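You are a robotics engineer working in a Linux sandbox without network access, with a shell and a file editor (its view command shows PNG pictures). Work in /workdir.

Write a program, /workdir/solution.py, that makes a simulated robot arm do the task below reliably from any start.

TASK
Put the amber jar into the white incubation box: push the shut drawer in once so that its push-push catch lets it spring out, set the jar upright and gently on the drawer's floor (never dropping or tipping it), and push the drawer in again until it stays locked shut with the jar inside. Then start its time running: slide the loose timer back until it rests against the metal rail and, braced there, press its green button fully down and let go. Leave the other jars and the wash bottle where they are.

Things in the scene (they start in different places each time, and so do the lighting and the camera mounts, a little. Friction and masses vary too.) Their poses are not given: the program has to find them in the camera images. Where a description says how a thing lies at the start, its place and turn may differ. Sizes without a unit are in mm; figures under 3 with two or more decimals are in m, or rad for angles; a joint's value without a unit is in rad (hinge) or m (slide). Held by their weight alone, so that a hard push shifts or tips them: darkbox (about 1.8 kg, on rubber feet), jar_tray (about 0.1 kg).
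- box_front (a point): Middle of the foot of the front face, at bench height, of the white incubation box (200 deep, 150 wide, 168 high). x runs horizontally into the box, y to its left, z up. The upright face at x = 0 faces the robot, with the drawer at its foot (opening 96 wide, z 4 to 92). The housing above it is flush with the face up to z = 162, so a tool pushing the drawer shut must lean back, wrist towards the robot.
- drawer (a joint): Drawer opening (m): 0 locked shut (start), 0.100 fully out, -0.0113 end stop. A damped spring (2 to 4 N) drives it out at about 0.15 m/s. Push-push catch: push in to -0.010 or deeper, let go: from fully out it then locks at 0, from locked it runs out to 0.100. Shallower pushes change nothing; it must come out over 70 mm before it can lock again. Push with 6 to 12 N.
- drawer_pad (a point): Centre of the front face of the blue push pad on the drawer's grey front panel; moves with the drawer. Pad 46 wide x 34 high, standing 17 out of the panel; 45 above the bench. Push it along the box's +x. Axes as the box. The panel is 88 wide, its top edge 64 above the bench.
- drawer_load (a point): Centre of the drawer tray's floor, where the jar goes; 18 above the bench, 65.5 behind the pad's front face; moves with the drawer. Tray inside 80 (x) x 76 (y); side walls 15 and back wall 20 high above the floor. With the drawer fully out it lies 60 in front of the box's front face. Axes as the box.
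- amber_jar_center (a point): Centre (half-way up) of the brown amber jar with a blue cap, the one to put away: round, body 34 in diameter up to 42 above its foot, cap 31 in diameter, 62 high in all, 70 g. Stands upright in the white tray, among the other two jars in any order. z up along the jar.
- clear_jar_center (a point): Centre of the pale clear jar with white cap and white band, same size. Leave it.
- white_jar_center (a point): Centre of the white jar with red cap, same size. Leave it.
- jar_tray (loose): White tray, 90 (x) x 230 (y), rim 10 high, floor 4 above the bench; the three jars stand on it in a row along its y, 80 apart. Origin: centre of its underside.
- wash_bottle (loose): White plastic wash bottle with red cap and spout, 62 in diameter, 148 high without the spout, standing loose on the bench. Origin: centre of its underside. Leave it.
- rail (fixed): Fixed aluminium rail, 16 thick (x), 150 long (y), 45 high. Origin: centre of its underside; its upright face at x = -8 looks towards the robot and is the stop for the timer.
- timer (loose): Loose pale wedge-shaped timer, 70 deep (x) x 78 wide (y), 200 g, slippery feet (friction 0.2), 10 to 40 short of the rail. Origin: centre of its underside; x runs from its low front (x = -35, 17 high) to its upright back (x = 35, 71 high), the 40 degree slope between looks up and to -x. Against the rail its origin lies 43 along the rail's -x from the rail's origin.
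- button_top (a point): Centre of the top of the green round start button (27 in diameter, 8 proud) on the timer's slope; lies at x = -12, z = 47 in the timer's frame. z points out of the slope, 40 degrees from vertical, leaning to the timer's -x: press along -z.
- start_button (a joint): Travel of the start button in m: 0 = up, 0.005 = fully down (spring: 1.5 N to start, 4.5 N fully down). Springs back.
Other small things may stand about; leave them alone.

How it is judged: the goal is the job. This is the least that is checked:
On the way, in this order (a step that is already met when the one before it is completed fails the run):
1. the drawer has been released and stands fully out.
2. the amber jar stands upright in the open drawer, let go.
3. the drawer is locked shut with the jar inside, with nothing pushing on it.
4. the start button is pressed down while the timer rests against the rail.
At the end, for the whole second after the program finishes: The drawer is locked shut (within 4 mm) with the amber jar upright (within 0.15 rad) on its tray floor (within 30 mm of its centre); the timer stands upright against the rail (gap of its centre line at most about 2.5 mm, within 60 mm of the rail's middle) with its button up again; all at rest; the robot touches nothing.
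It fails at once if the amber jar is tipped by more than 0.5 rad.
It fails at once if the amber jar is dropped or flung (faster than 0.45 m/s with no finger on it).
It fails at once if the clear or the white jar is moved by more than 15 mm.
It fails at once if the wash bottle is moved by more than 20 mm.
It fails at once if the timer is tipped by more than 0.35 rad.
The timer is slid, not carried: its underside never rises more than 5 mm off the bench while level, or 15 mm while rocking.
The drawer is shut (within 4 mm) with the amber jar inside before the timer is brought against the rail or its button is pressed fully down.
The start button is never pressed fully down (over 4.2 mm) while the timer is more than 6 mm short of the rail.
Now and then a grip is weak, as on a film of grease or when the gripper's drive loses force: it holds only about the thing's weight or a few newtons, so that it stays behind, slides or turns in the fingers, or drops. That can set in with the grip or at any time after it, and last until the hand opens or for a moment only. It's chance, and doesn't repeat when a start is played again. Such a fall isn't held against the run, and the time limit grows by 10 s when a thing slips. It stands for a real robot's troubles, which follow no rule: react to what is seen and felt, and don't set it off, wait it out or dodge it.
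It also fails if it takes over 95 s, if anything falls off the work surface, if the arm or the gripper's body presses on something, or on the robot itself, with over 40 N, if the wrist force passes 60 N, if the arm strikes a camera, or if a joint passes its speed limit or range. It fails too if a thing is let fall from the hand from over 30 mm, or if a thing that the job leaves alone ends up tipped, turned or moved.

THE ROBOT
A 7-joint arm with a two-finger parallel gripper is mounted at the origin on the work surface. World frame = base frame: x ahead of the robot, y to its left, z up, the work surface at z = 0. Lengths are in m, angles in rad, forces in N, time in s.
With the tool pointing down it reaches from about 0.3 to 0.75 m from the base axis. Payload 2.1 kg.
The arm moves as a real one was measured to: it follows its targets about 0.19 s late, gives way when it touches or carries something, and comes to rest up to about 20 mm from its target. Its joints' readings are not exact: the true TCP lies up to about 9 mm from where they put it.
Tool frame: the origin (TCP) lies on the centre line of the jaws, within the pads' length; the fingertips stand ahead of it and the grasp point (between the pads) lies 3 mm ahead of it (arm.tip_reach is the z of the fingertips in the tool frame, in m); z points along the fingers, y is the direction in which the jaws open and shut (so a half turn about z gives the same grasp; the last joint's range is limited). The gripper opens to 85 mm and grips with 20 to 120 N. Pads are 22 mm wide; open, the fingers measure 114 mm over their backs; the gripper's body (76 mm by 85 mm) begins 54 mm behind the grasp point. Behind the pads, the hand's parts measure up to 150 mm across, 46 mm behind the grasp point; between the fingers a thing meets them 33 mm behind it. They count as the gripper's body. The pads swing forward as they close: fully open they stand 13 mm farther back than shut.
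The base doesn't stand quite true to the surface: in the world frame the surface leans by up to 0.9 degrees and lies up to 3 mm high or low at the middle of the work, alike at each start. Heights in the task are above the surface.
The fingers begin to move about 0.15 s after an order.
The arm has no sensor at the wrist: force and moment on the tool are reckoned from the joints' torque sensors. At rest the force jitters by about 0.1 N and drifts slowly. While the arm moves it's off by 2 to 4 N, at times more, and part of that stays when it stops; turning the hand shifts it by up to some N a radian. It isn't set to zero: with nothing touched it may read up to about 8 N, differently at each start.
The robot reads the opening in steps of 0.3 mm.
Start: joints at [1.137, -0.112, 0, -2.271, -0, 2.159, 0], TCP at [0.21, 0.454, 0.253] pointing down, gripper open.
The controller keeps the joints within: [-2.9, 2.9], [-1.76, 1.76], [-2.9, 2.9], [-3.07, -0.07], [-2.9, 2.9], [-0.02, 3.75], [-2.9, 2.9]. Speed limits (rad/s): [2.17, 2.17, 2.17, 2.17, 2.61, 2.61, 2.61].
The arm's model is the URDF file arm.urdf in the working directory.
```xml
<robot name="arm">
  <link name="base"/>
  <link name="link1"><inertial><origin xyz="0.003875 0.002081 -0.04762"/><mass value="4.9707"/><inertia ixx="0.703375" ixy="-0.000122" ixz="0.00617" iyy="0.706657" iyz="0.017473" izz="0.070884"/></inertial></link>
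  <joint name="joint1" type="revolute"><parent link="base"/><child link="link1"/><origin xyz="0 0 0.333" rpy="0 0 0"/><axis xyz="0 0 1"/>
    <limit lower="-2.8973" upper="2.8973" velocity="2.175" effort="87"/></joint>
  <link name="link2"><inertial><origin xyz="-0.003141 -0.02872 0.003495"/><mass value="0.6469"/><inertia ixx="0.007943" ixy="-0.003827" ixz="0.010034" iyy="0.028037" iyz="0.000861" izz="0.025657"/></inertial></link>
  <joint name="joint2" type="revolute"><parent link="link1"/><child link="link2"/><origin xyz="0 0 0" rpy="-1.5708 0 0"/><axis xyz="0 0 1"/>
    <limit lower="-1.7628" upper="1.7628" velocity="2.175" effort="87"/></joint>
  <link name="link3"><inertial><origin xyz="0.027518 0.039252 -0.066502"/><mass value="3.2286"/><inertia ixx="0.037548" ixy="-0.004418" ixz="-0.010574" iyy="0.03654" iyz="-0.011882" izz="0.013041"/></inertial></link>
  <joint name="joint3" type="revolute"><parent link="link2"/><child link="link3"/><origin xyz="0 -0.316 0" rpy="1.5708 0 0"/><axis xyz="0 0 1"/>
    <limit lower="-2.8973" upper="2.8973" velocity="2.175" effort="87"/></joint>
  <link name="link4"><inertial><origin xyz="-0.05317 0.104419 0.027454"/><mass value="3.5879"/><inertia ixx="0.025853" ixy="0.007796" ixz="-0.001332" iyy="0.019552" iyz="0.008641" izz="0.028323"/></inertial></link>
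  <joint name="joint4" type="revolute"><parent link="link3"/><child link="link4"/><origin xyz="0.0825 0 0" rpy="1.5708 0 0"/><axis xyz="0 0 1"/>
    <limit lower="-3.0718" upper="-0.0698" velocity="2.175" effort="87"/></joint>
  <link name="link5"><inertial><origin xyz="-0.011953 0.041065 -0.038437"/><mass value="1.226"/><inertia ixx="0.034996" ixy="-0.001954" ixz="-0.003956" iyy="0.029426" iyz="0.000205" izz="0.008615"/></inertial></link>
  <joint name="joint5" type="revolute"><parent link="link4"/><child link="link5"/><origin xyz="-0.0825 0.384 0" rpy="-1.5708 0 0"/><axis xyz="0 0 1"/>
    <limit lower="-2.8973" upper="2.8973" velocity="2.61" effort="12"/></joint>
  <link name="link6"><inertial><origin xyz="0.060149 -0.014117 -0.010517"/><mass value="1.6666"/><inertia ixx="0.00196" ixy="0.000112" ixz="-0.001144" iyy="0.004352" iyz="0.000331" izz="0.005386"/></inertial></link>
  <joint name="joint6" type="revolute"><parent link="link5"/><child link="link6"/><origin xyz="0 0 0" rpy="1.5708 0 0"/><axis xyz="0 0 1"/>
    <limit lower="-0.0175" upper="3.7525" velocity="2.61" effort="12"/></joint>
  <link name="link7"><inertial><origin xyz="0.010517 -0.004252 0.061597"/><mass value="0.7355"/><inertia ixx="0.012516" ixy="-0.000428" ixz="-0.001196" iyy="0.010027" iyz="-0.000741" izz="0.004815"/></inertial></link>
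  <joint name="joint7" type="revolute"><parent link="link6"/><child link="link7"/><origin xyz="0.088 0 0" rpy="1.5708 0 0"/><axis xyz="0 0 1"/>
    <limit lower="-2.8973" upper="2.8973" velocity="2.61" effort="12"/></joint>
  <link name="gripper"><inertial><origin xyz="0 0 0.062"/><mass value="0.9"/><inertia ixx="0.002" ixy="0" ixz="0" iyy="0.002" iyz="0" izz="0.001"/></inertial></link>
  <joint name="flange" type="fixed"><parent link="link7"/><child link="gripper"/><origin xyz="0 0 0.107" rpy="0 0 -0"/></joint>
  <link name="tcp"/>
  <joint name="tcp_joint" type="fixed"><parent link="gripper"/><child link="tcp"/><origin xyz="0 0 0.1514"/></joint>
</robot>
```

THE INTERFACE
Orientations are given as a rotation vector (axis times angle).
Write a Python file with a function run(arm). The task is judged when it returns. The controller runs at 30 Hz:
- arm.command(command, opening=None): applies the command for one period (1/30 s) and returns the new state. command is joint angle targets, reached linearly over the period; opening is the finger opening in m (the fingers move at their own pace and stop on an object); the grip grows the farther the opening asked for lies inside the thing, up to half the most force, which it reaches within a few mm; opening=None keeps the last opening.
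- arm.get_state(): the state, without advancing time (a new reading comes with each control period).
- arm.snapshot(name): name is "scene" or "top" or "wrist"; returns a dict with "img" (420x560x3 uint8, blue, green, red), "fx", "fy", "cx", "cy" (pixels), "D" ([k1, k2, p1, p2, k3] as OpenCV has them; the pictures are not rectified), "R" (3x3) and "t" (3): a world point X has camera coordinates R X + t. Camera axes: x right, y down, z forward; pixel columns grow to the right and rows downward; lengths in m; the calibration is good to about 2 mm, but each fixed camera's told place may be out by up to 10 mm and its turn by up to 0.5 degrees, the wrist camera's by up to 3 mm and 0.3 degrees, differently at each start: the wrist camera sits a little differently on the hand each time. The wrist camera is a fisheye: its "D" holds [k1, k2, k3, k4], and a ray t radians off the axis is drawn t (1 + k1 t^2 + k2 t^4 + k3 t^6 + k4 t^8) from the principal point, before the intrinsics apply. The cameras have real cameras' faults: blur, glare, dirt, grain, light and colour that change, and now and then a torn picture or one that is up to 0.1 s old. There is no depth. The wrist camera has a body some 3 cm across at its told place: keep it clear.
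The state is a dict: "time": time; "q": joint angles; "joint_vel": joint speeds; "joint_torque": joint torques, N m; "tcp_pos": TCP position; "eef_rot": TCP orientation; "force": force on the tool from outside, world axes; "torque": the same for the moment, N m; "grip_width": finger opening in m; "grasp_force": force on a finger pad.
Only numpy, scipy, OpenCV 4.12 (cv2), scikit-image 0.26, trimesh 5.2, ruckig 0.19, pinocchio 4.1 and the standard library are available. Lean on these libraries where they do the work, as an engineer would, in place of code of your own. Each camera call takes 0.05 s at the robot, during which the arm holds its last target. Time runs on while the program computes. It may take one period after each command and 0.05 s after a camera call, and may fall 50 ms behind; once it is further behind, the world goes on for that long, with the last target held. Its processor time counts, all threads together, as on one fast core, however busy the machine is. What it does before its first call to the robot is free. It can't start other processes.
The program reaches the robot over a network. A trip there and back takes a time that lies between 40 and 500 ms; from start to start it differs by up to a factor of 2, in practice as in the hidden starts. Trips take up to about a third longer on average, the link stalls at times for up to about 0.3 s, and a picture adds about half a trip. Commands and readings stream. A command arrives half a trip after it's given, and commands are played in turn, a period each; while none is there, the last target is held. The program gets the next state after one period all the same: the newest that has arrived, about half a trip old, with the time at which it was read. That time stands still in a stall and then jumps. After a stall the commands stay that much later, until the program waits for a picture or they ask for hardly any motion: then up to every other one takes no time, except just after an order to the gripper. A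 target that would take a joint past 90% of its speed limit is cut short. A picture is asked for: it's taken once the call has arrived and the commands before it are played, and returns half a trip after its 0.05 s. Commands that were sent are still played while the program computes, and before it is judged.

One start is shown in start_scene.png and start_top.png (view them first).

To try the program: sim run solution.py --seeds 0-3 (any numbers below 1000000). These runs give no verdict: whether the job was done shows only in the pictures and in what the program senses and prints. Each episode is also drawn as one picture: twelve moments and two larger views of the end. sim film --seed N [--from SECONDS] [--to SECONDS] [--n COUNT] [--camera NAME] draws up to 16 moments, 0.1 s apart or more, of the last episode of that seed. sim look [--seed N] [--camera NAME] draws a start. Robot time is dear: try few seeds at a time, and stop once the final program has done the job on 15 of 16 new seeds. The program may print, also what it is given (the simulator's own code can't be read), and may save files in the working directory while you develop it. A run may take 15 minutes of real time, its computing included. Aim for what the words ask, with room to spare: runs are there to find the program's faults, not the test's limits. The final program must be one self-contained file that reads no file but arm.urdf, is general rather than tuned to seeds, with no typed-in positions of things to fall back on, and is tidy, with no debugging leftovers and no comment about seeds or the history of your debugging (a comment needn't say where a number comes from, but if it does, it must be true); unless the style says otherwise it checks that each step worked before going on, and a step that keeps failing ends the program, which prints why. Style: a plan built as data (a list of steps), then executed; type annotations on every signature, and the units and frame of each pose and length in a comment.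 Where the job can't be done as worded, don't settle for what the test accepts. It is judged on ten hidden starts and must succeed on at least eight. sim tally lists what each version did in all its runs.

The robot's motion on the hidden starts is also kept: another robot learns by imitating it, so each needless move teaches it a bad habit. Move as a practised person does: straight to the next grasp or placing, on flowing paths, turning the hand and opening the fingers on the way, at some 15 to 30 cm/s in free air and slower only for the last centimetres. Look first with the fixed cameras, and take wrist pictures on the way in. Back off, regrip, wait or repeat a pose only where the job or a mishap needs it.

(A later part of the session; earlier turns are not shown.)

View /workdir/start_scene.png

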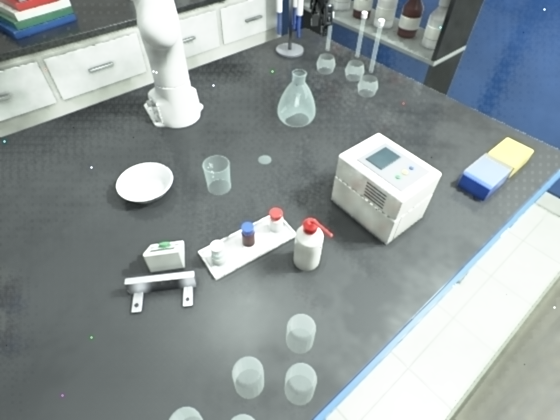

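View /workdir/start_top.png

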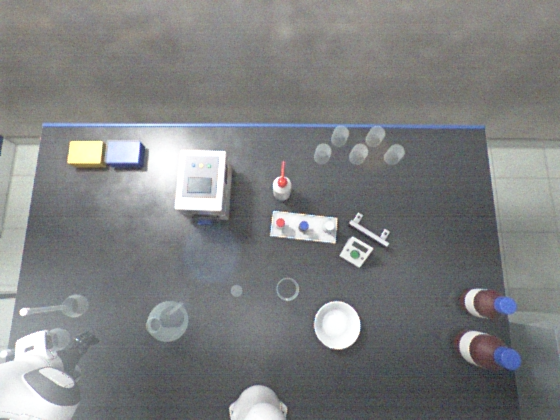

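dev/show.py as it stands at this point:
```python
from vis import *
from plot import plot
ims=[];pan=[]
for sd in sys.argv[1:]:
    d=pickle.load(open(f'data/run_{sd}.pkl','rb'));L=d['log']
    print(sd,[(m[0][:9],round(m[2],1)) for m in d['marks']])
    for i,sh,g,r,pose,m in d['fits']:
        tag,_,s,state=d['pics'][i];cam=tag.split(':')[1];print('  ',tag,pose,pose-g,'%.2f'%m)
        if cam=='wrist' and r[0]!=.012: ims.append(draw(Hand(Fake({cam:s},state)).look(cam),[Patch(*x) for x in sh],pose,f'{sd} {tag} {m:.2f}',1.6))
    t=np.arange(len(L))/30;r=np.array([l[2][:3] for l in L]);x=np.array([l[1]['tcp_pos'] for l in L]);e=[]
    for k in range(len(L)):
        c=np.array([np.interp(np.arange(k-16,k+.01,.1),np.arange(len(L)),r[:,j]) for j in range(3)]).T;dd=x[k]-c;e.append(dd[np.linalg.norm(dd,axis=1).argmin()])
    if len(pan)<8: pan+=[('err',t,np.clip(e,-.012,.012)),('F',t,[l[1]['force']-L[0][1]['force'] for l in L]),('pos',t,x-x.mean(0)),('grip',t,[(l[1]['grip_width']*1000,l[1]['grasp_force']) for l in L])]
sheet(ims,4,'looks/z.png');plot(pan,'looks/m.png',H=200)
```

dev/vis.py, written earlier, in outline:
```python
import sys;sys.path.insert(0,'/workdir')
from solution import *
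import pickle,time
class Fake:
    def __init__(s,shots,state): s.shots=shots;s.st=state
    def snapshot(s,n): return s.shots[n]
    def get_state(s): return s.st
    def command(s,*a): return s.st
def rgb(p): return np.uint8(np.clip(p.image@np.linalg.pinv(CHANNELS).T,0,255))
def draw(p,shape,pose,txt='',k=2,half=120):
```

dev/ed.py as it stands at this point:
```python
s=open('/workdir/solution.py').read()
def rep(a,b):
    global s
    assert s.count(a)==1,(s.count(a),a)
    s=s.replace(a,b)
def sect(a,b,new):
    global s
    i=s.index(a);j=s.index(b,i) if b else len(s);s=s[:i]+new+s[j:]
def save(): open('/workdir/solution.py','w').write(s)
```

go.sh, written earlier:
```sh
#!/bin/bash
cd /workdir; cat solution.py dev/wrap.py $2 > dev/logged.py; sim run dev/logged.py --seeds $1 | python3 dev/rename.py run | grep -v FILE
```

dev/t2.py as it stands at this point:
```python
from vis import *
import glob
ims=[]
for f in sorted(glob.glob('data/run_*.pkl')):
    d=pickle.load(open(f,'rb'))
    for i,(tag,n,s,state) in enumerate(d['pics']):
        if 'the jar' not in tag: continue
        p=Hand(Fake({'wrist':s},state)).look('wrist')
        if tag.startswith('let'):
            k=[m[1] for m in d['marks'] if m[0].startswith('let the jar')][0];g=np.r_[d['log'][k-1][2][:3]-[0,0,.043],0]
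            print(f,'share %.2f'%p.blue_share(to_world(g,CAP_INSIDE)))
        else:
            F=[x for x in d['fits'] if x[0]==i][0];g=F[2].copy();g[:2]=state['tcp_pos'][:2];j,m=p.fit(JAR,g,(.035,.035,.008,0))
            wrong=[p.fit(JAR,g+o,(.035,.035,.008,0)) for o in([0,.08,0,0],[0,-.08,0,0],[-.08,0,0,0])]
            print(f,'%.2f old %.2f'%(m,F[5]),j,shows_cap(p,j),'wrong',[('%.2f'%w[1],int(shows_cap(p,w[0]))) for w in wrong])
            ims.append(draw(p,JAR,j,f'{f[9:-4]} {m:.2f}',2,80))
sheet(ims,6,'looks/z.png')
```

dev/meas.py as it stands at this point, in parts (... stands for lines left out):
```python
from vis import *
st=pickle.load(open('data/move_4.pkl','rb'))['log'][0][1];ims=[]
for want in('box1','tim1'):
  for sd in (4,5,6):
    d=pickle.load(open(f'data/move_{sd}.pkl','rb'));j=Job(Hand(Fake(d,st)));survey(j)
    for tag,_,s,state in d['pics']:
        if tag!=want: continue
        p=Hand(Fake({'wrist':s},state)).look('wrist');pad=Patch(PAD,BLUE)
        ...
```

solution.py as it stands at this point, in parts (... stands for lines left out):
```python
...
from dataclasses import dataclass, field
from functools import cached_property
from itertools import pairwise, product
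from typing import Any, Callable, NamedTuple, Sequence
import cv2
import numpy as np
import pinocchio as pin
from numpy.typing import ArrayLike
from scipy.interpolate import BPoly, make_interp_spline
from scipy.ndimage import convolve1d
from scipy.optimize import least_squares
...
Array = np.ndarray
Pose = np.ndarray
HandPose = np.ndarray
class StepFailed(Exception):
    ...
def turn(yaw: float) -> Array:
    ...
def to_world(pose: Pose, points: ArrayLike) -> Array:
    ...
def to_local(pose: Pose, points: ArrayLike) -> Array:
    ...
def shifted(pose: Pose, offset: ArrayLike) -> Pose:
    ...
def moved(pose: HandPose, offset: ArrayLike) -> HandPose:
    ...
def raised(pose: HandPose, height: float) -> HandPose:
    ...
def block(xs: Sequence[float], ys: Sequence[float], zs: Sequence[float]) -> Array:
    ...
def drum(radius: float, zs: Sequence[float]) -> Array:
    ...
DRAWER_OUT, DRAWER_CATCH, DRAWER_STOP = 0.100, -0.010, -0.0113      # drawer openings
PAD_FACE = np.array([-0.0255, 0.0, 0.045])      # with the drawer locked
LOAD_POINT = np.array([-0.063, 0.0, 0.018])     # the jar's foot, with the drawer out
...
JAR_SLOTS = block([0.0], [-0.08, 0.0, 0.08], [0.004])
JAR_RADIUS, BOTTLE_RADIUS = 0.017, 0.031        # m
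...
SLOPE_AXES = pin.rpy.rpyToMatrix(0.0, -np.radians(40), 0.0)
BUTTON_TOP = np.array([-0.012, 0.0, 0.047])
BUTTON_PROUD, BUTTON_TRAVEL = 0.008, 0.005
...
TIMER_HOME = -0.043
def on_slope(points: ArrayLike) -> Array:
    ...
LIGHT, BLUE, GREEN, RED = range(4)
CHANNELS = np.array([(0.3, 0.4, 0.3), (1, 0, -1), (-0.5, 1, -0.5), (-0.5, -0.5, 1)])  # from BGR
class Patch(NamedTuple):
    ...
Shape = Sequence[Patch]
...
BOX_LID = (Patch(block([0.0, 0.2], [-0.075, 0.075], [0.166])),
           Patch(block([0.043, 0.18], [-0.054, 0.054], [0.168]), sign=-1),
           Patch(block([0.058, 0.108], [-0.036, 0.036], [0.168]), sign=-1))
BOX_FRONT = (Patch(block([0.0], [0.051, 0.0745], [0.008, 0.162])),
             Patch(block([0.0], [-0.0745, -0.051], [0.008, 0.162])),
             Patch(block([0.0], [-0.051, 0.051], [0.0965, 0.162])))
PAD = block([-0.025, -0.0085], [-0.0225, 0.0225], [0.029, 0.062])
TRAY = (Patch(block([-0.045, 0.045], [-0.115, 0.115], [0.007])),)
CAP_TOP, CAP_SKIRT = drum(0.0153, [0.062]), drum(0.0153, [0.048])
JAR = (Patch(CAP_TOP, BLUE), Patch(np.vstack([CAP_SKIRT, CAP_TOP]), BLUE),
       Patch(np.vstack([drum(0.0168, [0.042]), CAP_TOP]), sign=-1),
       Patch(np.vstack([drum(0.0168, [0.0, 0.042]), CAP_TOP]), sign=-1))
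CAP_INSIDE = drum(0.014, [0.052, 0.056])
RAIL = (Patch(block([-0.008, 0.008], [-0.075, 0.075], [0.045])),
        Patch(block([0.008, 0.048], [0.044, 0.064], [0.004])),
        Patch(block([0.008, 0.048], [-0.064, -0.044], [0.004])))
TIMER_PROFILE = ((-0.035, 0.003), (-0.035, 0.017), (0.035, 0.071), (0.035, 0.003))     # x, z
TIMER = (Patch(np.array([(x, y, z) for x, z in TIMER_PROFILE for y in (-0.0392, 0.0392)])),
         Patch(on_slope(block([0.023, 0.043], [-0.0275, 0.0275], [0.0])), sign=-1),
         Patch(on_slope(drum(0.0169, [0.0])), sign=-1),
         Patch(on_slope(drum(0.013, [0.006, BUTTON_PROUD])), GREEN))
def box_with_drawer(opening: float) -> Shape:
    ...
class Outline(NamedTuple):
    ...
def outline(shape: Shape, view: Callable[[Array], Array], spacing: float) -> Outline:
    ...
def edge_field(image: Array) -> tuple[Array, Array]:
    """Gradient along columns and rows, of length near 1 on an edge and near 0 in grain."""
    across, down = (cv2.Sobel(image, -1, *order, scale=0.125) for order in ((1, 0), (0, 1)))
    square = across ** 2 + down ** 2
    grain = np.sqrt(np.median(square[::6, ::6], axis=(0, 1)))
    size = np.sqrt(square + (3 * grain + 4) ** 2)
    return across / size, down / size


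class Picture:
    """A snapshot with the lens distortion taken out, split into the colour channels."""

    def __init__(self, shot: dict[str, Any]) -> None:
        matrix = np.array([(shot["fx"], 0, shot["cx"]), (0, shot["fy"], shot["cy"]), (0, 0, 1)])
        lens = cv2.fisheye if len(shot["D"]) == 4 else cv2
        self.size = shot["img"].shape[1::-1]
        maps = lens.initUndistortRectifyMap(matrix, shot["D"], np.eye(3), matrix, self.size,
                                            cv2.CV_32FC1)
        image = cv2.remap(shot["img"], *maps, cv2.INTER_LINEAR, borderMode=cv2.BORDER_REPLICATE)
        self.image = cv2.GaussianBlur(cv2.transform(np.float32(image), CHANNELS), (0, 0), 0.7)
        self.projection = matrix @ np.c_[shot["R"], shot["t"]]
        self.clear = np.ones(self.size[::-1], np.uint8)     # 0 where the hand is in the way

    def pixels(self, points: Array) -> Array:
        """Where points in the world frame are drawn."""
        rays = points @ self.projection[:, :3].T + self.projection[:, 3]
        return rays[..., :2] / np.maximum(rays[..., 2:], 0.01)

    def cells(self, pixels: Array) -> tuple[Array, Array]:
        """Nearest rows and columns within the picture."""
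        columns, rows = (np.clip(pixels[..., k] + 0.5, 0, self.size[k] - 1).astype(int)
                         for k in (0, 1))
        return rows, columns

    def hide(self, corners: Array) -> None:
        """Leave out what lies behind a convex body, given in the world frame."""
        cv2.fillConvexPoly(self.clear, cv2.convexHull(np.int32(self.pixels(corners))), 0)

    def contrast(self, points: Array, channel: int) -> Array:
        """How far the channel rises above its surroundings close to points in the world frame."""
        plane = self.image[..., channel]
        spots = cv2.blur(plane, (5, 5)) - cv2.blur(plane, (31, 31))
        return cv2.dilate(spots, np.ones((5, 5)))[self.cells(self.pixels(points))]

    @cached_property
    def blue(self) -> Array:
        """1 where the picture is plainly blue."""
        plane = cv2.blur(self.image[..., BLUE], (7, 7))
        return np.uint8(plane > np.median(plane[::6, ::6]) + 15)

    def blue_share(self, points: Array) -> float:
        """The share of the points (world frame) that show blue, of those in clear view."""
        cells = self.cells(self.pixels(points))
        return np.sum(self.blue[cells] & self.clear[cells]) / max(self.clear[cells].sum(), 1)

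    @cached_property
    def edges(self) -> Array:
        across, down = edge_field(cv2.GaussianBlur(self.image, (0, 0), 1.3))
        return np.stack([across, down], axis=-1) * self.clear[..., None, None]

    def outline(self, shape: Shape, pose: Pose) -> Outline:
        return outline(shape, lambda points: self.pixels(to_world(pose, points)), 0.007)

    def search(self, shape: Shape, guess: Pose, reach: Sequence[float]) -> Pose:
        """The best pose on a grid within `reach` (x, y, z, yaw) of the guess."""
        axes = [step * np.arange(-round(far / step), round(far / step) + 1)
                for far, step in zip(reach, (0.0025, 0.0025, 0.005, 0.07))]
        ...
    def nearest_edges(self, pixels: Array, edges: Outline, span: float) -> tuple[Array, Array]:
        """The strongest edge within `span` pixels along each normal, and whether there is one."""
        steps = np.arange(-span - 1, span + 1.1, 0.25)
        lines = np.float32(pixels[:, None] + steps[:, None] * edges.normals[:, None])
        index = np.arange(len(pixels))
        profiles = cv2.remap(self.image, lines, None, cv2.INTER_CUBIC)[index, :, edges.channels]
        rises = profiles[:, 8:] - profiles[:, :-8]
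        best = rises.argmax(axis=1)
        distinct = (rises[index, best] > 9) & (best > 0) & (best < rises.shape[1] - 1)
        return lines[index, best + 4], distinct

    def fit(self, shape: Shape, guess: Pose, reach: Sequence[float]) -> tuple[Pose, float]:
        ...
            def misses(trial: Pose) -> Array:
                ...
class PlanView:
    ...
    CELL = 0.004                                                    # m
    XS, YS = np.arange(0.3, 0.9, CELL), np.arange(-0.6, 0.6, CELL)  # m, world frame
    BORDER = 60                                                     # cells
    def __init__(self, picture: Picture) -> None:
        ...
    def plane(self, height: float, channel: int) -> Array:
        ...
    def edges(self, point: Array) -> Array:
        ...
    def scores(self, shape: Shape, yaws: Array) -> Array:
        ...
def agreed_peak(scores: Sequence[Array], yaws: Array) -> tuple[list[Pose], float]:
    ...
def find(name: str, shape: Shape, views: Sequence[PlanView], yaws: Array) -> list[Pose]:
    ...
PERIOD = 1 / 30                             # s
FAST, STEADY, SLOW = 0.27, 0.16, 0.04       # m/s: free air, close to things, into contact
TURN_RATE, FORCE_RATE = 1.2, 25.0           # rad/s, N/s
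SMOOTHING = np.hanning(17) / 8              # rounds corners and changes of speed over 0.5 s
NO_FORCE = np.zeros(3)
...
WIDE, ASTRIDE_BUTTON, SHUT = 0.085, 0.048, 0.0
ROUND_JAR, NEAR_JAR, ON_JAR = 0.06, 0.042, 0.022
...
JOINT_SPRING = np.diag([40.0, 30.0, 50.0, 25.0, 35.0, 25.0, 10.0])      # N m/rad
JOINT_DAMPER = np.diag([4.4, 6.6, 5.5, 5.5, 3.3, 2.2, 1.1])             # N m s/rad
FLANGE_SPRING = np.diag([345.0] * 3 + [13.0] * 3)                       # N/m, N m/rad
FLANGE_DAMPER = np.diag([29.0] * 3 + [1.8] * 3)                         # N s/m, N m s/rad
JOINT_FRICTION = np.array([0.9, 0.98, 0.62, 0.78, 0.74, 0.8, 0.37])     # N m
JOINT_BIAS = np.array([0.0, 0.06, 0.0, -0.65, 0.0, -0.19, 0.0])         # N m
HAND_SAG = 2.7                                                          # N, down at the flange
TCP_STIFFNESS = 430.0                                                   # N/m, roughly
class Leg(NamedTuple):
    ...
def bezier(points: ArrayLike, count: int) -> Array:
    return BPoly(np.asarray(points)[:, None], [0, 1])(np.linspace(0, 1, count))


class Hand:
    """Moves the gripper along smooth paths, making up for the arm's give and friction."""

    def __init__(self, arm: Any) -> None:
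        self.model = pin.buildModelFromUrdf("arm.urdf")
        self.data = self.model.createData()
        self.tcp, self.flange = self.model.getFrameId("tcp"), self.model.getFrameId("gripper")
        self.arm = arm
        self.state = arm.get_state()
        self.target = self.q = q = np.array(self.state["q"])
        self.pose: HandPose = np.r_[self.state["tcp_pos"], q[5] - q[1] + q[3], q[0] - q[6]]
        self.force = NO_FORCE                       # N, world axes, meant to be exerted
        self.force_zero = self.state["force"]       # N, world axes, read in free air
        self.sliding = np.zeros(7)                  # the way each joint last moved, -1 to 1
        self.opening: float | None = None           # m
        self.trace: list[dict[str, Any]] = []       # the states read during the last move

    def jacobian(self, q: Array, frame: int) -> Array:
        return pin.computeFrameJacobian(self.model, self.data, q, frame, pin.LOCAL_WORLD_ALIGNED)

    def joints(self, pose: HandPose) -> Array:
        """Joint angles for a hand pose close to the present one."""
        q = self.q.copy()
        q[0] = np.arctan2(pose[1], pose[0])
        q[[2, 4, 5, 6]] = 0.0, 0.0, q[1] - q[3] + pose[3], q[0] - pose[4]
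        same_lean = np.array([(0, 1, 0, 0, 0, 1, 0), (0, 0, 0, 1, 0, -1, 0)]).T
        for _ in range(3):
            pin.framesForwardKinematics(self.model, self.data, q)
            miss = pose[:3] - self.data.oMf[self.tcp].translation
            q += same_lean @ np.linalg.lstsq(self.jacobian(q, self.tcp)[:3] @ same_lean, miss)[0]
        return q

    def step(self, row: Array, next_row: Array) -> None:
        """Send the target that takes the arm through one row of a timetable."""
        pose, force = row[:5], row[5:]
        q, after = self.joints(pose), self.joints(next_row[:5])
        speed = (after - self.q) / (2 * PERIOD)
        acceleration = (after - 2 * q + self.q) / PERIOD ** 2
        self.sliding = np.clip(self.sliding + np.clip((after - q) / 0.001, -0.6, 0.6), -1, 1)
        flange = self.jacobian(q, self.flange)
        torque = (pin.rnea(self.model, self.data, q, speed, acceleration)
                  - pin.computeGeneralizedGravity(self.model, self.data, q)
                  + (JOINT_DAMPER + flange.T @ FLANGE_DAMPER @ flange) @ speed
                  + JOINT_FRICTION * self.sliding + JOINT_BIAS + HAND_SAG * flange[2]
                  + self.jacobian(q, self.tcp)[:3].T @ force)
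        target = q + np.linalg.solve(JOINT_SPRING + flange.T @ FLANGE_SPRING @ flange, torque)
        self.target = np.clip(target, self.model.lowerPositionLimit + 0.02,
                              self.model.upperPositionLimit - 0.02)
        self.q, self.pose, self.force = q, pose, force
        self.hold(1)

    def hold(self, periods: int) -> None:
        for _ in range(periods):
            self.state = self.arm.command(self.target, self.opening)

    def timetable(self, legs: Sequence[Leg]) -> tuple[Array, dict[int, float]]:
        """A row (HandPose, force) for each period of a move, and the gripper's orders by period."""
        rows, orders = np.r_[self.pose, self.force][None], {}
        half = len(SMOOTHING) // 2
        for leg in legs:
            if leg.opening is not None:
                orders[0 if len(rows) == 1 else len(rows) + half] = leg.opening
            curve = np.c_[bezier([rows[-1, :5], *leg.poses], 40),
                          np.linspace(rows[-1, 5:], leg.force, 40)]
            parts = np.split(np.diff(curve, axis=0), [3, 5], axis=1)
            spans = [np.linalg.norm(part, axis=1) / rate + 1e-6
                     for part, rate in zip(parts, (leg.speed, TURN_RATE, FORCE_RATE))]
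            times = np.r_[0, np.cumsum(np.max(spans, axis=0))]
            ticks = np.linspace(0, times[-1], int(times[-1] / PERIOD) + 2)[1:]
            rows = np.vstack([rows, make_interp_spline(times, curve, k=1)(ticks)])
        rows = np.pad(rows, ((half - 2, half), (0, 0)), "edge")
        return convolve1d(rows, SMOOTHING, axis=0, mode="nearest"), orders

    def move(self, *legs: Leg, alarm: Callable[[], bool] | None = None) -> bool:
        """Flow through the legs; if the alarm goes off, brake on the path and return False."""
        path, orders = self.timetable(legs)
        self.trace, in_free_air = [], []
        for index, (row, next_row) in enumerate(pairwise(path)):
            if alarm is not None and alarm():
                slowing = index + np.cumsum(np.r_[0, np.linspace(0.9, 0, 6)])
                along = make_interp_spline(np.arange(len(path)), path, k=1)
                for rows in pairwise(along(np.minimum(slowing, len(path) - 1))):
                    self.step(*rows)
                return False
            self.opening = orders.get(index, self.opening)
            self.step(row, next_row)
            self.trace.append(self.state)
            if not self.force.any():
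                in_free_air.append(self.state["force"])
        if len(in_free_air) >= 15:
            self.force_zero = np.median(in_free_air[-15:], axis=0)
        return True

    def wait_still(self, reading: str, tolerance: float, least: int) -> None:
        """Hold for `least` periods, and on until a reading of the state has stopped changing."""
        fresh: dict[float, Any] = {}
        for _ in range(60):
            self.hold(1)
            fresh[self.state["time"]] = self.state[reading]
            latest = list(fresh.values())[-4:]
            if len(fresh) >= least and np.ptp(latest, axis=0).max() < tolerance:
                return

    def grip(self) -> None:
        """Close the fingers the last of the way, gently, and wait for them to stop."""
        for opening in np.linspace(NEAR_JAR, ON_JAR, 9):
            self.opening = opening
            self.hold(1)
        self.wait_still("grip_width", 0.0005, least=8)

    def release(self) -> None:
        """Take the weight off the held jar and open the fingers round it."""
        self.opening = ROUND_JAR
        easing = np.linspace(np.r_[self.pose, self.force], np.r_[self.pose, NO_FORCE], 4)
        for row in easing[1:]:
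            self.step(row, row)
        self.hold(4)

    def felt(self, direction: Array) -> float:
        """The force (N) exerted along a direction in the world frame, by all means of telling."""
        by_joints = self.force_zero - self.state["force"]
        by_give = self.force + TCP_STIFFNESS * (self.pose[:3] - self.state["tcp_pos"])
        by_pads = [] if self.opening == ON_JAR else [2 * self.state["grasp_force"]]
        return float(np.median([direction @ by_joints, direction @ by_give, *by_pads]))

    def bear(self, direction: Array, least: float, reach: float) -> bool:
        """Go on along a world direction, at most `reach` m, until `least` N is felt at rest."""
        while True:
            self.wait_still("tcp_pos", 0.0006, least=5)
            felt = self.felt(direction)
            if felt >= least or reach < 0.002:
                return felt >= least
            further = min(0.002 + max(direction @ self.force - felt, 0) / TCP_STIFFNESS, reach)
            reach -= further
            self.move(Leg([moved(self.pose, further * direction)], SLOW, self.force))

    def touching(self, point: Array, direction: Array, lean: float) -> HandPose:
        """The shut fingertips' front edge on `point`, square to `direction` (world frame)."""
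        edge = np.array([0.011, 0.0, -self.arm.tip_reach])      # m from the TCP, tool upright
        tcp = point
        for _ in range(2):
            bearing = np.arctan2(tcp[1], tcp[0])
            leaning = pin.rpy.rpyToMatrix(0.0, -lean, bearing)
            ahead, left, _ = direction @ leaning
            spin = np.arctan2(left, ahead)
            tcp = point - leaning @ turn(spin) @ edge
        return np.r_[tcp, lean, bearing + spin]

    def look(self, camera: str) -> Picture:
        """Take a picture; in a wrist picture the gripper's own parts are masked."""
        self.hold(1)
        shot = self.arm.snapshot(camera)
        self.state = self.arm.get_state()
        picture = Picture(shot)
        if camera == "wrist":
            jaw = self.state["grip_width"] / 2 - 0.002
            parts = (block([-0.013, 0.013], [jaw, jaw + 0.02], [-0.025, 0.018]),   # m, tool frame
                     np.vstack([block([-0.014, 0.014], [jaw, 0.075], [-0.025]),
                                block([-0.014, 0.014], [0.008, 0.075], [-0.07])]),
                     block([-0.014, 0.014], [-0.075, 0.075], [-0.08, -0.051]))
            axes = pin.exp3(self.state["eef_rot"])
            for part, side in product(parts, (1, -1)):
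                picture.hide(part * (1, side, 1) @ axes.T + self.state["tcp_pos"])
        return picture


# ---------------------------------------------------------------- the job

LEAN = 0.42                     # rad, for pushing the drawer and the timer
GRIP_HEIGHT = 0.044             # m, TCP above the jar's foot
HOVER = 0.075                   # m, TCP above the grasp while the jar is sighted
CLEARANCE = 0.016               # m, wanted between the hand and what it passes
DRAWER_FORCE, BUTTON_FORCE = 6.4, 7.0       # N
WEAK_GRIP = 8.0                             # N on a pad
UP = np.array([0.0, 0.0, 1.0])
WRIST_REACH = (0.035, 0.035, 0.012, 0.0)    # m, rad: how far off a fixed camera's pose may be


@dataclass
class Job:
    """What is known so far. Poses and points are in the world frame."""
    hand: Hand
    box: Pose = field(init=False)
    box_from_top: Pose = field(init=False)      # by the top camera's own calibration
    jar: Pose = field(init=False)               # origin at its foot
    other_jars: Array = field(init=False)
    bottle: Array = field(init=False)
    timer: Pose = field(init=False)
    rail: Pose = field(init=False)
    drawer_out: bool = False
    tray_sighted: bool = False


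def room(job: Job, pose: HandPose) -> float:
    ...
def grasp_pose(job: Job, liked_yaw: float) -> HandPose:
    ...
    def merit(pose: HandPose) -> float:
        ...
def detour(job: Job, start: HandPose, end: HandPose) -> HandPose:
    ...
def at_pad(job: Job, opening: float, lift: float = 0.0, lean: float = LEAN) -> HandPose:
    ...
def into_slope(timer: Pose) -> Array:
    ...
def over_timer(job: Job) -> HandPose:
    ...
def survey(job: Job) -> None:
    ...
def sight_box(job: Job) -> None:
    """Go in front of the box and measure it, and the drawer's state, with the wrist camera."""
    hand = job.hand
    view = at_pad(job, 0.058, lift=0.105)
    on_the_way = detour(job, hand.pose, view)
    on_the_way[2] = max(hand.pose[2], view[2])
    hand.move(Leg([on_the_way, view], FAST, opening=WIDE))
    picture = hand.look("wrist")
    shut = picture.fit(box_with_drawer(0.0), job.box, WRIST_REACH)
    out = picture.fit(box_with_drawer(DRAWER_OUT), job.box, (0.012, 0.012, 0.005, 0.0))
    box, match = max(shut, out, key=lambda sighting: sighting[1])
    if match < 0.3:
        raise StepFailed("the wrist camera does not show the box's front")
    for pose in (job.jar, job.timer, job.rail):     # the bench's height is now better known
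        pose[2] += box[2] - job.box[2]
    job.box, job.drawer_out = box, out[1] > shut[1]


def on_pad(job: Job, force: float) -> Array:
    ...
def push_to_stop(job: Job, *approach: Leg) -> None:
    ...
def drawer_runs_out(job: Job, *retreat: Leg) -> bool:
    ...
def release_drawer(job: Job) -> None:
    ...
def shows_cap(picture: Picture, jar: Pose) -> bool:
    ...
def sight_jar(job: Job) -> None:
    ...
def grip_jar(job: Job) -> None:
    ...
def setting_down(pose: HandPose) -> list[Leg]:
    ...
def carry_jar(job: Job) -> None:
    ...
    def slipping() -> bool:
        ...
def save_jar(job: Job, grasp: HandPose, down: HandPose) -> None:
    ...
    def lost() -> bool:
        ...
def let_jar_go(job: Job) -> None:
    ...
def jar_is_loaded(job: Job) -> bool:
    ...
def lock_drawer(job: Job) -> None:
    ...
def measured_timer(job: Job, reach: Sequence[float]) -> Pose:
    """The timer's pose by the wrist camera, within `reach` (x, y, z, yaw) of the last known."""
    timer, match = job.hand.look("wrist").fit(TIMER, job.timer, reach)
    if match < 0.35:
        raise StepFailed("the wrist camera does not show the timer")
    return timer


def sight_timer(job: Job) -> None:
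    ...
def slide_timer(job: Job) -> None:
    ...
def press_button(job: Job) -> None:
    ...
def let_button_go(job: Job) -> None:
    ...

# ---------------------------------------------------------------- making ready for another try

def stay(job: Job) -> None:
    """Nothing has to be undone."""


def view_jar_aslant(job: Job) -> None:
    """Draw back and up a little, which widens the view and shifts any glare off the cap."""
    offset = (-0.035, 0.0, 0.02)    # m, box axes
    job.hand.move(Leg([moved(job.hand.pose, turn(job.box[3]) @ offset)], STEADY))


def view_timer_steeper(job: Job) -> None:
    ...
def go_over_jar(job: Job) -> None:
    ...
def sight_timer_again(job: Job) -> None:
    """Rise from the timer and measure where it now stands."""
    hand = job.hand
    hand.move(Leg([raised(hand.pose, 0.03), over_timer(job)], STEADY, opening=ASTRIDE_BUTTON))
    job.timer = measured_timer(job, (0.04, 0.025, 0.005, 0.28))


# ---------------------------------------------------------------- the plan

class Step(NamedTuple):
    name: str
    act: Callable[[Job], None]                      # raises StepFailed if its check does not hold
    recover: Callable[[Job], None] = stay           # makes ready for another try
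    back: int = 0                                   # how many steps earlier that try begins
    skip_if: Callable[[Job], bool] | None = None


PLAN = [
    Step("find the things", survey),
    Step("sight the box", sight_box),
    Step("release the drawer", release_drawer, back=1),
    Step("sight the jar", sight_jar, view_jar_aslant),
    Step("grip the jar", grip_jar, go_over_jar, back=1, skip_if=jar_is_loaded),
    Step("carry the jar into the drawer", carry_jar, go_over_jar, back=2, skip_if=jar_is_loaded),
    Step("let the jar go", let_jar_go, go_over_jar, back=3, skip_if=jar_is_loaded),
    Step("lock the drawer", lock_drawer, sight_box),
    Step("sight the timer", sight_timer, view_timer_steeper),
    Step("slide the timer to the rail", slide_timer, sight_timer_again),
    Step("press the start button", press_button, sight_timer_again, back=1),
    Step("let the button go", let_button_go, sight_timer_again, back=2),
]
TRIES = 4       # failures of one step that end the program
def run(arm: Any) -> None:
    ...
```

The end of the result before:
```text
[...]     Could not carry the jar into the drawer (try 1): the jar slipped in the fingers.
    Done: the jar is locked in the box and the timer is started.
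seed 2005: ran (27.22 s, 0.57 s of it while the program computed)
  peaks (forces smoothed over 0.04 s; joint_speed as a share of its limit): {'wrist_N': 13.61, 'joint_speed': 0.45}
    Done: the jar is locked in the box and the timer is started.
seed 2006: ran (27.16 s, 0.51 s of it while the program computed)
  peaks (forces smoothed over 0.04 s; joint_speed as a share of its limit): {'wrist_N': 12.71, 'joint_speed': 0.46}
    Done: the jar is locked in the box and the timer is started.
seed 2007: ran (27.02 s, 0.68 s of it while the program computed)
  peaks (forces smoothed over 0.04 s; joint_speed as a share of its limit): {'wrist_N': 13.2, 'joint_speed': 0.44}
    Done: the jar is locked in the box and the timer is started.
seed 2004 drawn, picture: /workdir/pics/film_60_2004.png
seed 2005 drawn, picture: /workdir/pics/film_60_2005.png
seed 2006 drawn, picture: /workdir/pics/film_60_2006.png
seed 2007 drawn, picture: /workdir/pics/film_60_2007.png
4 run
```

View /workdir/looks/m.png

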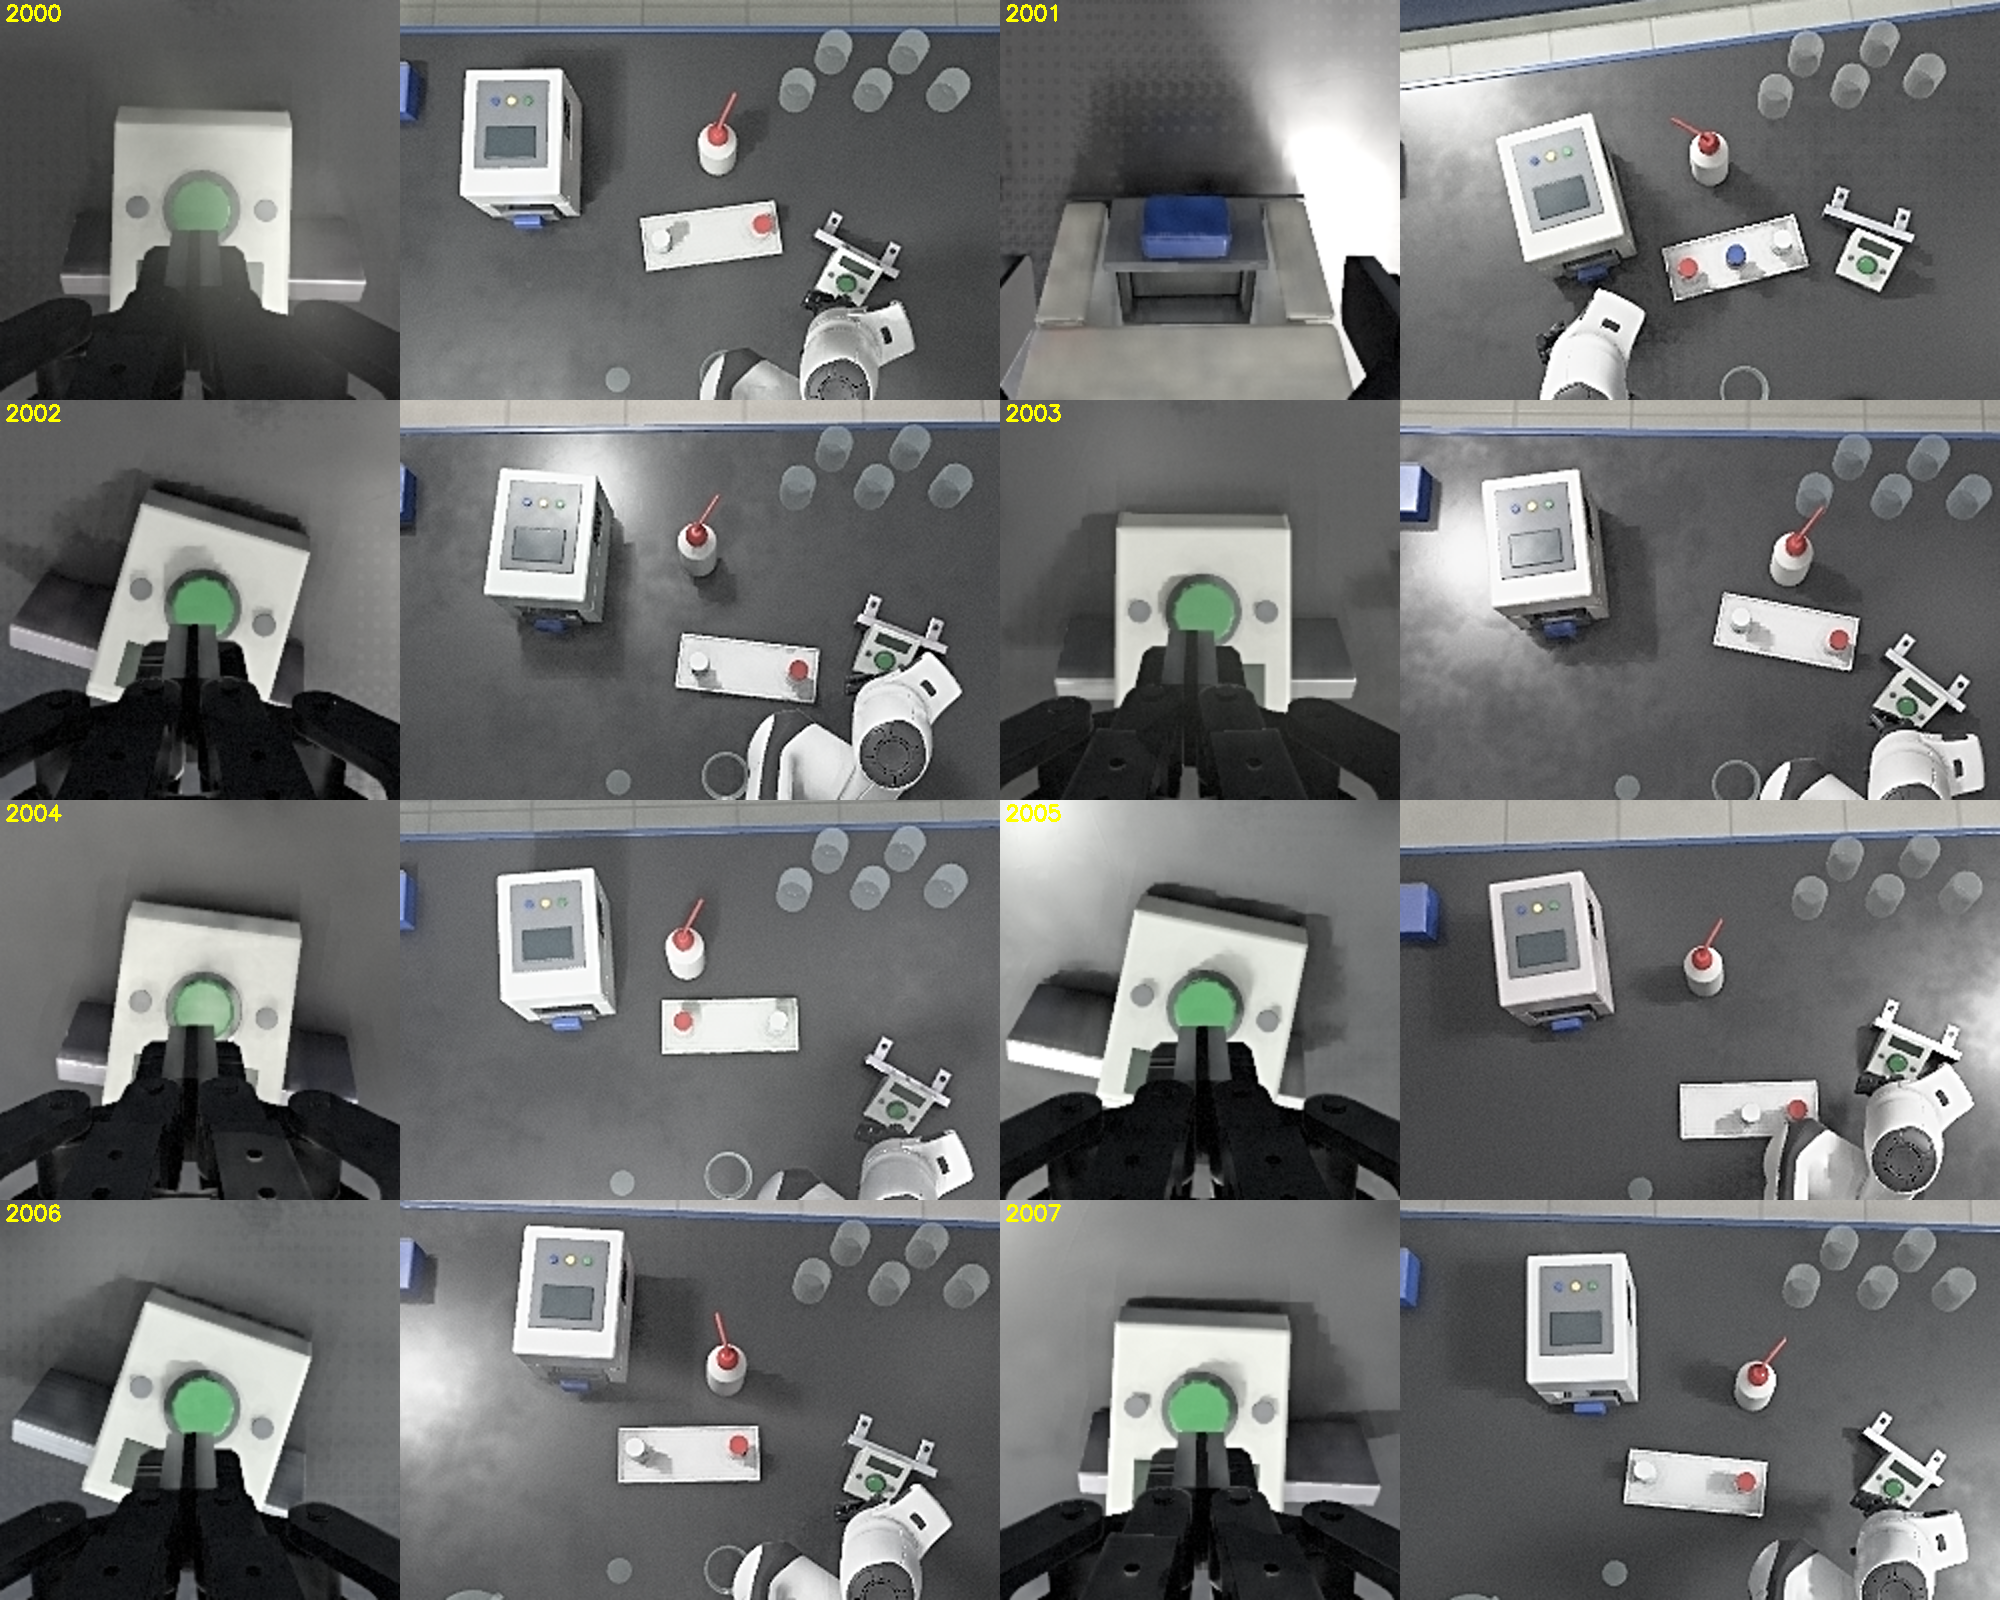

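```bash
cd /workdir; dev/go.sh 2001 | tail -4; python3 dev/show.py 2001
```

View /workdir/looks/z.png

```text
    Could not sight the box (try 4): the wrist camera does not show the box's front.
    Giving up.
seed 2001 drawn, picture: /workdir/pics/film_61_2001.png
1 run
2001 [('find the ', 0.0), ('sight the', 0.7), ('sight the', 3.7), ('sight the', 4.7), ('sight the', 5.7)]
   find the things:scene [ 0.6183 -0.3292 -0.     -0.482 ] [-0.0017  0.0028 -0.     -0.002 ] 0.70
   find the things:scene [ 0.5589 -0.3169 -0.     -0.5282] [ 0.0009 -0.0192  0.     -0.0462] 0.98
   sight the box:wrist [0.6297 0.1193 0.0027 0.1407] [ 0.0097 -0.0047  0.0027 -0.0093] 0.23
   sight the box:wrist [ 0.6129  0.1353 -0.      0.1514] [-0.0071  0.0113 -0.      0.0014] 0.12
   sight the box:wrist [0.6301 0.1191 0.0025 0.1427] [ 0.0101 -0.0049  0.0025 -0.0073] 0.22
   sight the box:wrist [0.6131 0.1353 0.     0.1514] [-0.0069  0.0113  0.      0.0014] 0.12
   sight the box:wrist [0.6288 0.1193 0.0034 0.1463] [ 0.0088 -0.0047  0.0034 -0.0037] 0.22
   sight the box:wrist [0.6133 0.1354 0.     0.1513] [-0.0067  0.0114  0.      0.0013] 0.12
   sight the box:wrist [0.6303 0.1192 0.0025 0.1399] [ 0.0103 -0.0048  0.0025 -0.0101] 0.28
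   sight the box:wrist [0.612  0.1347 0.     0.1514] [-0.008   0.0107  0.      0.0014] 0.12
```

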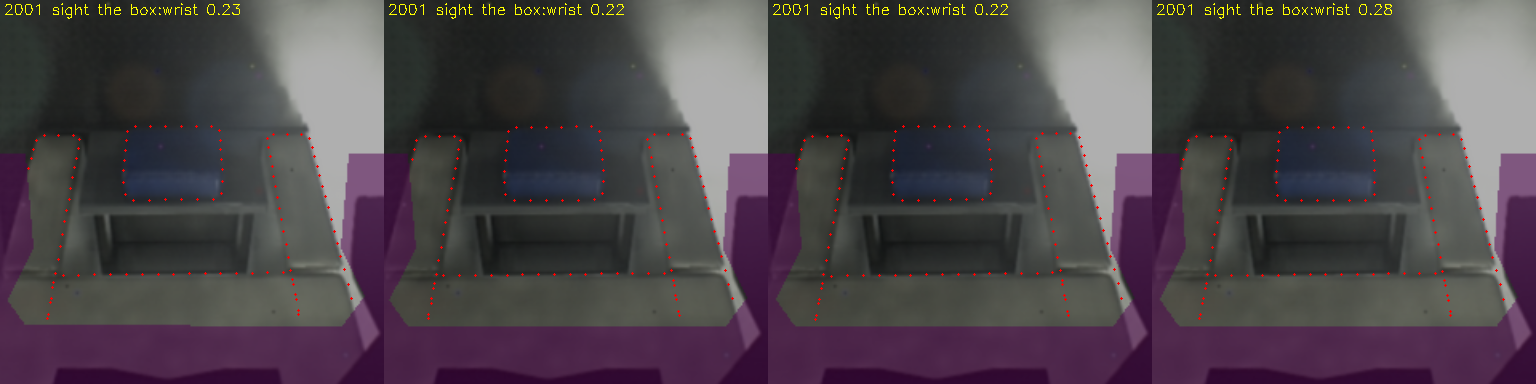

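```bash
cd /workdir; cat > dev/robust.py <<'E'
from vis import *
import glob,collections
rng=np.random.default_rng(0);R=collections.defaultdict(list)
V={'as is':lambda i:i,'dark':lambda i:i*.4+15+rng.normal(0,1,i.shape),'bright':lambda i:np.minimum(i*1.7,175),'grain':lambda i:i*.7+rng.normal(0,7,i.shape)}
for f in sorted(glob.glob('data/run_*.pkl')):
    d=pickle.load(open(f,'rb'));seen=set()
    for i,sh,g,r,pose,m in d['fits']:
        tag,_,s,state=d['pics'][i]
        if not tag.startswith('sight') or tag in seen: continue
        seen.add(tag);k=tag[10:13];sh={'box':box_with_drawer(0.),'jar':JAR,'tim':TIMER}[k];g=g.copy()
        if k=='jar': g[:2]=state['tcp_pos'][:2];r=(.035,.035,.008,0)
        for v,fn in V.items():
            p=Hand(Fake({'wrist':dict(s,img=np.uint8(np.clip(fn(s['img']*1.),0,255)))},state)).look('wrist');q,m=p.fit(sh,g,r)
            if v=='as is':
                if k=='jar': pose=q
                R[k,'wrong'].append((max(p.fit(sh,g+o,r)[1] for o in([0,.065,0,0],[0,-.065,0,0],[-.06,0,0,0])),0))
            if k=='box': R[k,'shut-out '+v].append((m-p.fit(box_with_drawer(.1),g,(.012,.012,.005,0))[1],0))
            R[k,v].append((m,np.linalg.norm((q-pose)[:3])*1000))
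for k in sorted(R):
    a=np.array(R[k]);print(k,'match',np.sort(a[:,0])[[0,1,2,-2,-1]].round(2),'worst err',[tuple(map(float,x.round(2))) for x in a[np.argsort(-a[:,1])[:2]]])
E
OMP_NUM_THREADS=1 python3 dev/robust.py; cat > dev/t.py <<'E'
from ed import *
rep('(3 * grain + 4) ** 2','(3 * grain + 2) ** 2')
rep('''        distinct = (rises[index, best] > 9) & (best > 0) & (best < rises.shape[1] - 1)
        return lines[index, best + 4], distinct''','''        distinct = rises[index, best] > 2 + 2.5 * self.grain[edges.channels]
        return lines[index, best + 4], distinct & (best > 0) & (best < rises.shape[1] - 1)''')
rep('''    @cached_property
    def edges(''','''    @cached_property
    def grain(self) -> Array:
        """Each channel's usual change over two pixels."""
        return np.median(np.abs(np.diff(self.image[::2, ::7], axis=0)), axis=(0, 1))

    @cached_property
    def edges(''')
save()
E
python3 dev/t.py; echo; OMP_NUM_THREADS=1 python3 dev/robust.py
```

```text
('box', 'as is') match [0.23 0.52 0.53 0.71 0.73] worst err [(0.67, 0.0), (0.69, 0.0)]
('box', 'bright') match [0.25 0.48 0.5  0.71 0.74] worst err [(0.48, 2.32), (0.52, 2.24)]
('box', 'dark') match [0.11 0.2  0.24 0.65 0.67] worst err [(0.11, 5.47), (0.27, 4.62)]
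('box', 'grain') match [0.32 0.36 0.45 0.7  0.71] worst err [(0.32, 5.29), (0.36, 2.94)]
('box', 'shut-out as is') match [0.11 0.25 0.26 0.33 0.34] worst err [(0.31, 0.0), (0.28, 0.0)]
('box', 'shut-out bright') match [0.17 0.22 0.23 0.37 0.38] worst err [(0.17, 0.0), (0.38, 0.0)]
('box', 'shut-out dark') match [-0.01  0.06  0.07  0.31  0.32] worst err [(0.27, 0.0), (0.27, 0.0)]
('box', 'shut-out grain') match [0.14 0.15 0.16 0.34 0.4 ] worst err [(0.34, 0.0), (0.2, 0.0)]
('box', 'wrong') match [0.12 0.15 0.16 0.31 0.37] worst err [(0.16, 0.0), (0.19, 0.0)]
('jar', 'as is') match [0.66 0.71 0.77 0.92 0.93] worst err [(0.71, 0.0), (0.9, 0.0)]
('jar', 'bright') match [0.12 0.31 0.49 0.85 0.86] worst err [(0.31, 5.91), (0.51, 2.15)]
('jar', 'dark') match [0.39 0.51 0.63 0.84 0.88] worst err [(0.83, 0.57), (0.77, 0.57)]
('jar', 'grain') match [0.61 0.65 0.68 0.88 0.91] worst err [(0.68, 0.54), (0.77, 0.5)]
('jar', 'wrong') match [0.06 0.08 0.11 0.23 0.24] worst err [(0.12, 0.0), (0.12, 0.0)]
('tim', 'as is') match [0.41 0.74 0.89 0.98 0.99] worst err [(0.89, 0.0), (0.99, 0.0)]
('tim', 'bright') match [0.14 0.36 0.38 0.97 1.  ] worst err [(0.38, 6.2), (0.14, 1.95)]
('tim', 'dark') match [0.28 0.61 0.64 0.9  0.93] worst err [(0.64, 1.54), (0.61, 1.43)]
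('tim', 'grain') match [0.41 0.72 0.83 0.9  0.94] worst err [(0.72, 1.15), (0.86, 0.69)]
('tim', 'wrong') match [0.13 0.18 0.2  0.36 0.37] worst err [(0.26, 0.0), (0.37, 0.0)]

('box', 'as is') match [0.48 0.54 0.55 0.74 0.74] worst err [(0.6, 1.49), (0.54, 1.18)]
('box', 'bright') match [0.3  0.51 0.53 0.72 0.72] worst err [(0.58, 3.97), (0.58, 2.05)]
('box', 'dark') match [0.36 0.44 0.54 0.73 0.73] worst err [(0.36, 1.33), (0.44, 0.99)]
('box', 'grain') match [0.34 0.43 0.48 0.68 0.73] worst err [(0.34, 5.62), (0.51, 1.36)]
('box', 'shut-out as is') match [0.22 0.24 0.24 0.34 0.36] worst err [(0.3, 0.0), (0.28, 0.0)]
('box', 'shut-out bright') match [0.23 0.23 0.24 0.38 0.39] worst err [(0.23, 0.0), (0.38, 0.0)]
('box', 'shut-out dark') match [0.22 0.25 0.25 0.34 0.35] worst err [(0.3, 0.0), (0.27, 0.0)]
('box', 'shut-out grain') match [0.14 0.17 0.17 0.32 0.33] worst err [(0.33, 0.0), (0.2, 0.0)]
('box', 'wrong') match [0.19 0.21 0.23 0.37 0.49] worst err [(0.31, 0.0), (0.24, 0.0)]
('jar', 'as is') match [0.7  0.72 0.77 0.93 0.94] worst err [(0.72, 0.0), (0.9, 0.0)]
('jar', 'bright') match [0.19 0.35 0.6  0.85 0.87] worst err [(0.35, 5.33), (0.63, 2.99)]
('jar', 'dark') match [0.69 0.71 0.77 0.93 0.95] worst err [(0.79, 0.54), (0.69, 0.44)]
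('jar', 'grain') match [0.65 0.65 0.69 0.89 0.92] worst err [(0.83, 0.62), (0.77, 0.53)]
('jar', 'wrong') match [0.13 0.14 0.15 0.27 0.29] worst err [(0.2, 0.0), (0.21, 0.0)]
('tim', 'as is') match [0.52 0.81 0.89 0.98 1.  ] worst err [(0.52, 0.91), (0.81, 0.18)]
('tim', 'bright') match [0.21 0.39 0.44 0.97 1.  ] worst err [(0.44, 12.71), (0.21, 5.13)]
('tim', 'dark') match [0.41 0.77 0.86 0.98 0.99] worst err [(0.99, 0.56), (0.94, 0.23)]
('tim', 'grain') match [0.45 0.72 0.83 0.92 0.94] worst err [(0.72, 0.99), (0.94, 0.59)]
('tim', 'wrong') match [0.17 0.18 0.18 0.39 0.42] worst err [(0.18, 0.0), (0.39, 0.0)]
```

```bash
cd /workdir; cat > dev/t.py <<'E'
from ed import *
rep('if match < 0.35:','if match < 0.45:')
rep('view = at_pad(job, 0.058, lift=0.105)','view = at_pad(job, 0.058, lift=job.box_view_height)')
rep('''    tray_sighted: bool = False
''','''    tray_sighted: bool = False
    box_view_height: float = 0.105              # m, fingertips above the pad as the box is sighted
''')
rep('''def view_jar_aslant''','''def view_box_steeper(job: Job) -> None:
    """Take the next picture of the box from higher up, which shifts any glare."""
    job.box_view_height += 0.03


def view_jar_aslant''')
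rep('Step("sight the box", sight_box)','Step("sight the box", sight_box, view_box_steeper)')
save()
E
python3 dev/t.py; cat > dev/t2.py <<'E'
from vis import *
import glob
st=pickle.load(open('data/move_4.pkl','rb'))['log'][0][1];rng=np.random.default_rng(0);E={}
V={'dark':lambda i:i*.4+15,'bright':lambda i:i*1.6,'grain':lambda i:i+rng.normal(0,12,i.shape)}
def sv(d):
    j=Job(Hand(Fake(d,st)));survey(j);return np.array([j.box[:2],j.jar[:2],j.bottle[:2],j.timer[:2],to_local(j.rail,j.timer[:3])[:2]])
for f in glob.glob('data/still_*')+[f'data/run_{k}.pkl' for k in(24,29,50,1002,2001)]:
    d=pickle.load(open(f,'rb'))
    if 'pics' in d: d={'top':d['pics'][0][2],'scene':d['pics'][1][2]}
    a=sv(d);assert .68<a[2,0]<.79 and -.085<a[4,0]<-.05,(f,a)
    for v,fn in V.items():
        for c in d:
            try: E.setdefault((v,c),[]).append(np.linalg.norm(sv({**d,c:dict(d[c],img=np.uint8(np.clip(fn(d[c]['img']*1.),0,255)))})-a,axis=1))
            except StepFailed as e: print(f,v,c,e)
for k,v in E.items(): print(k,np.round(np.max(v,0)*1000))
E
OMP_NUM_THREADS=1 python3 dev/t2.py; awk 'length>100' solution.py; sim run solution.py --seeds 2001 | grep -v printed
```

```text
data/still_9.pkl bright scene the fixed cameras do not show the box
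('dark', 'top') [2. 2. 2. 2. 3.]
('dark', 'scene') [2. 4. 0. 2. 0.]
('bright', 'top') [16.  4. 27. 17. 18.]
('bright', 'scene') [4. 4. 6. 5. 6.]
('grain', 'top') [2. 3. 2. 1. 4.]
('grain', 'scene') [4. 3. 3. 2. 3.]
seed 2001: ran (27.45 s, 0.46 s of it while the program computed)
  peaks (forces smoothed over 0.04 s; joint_speed as a share of its limit): {'wrist_N': 10.92, 'joint_speed': 0.49}
    Done: the jar is locked in the box and the timer is started.
seed 2001 drawn, picture: /workdir/pics/film_62_2001.png
1 run
```

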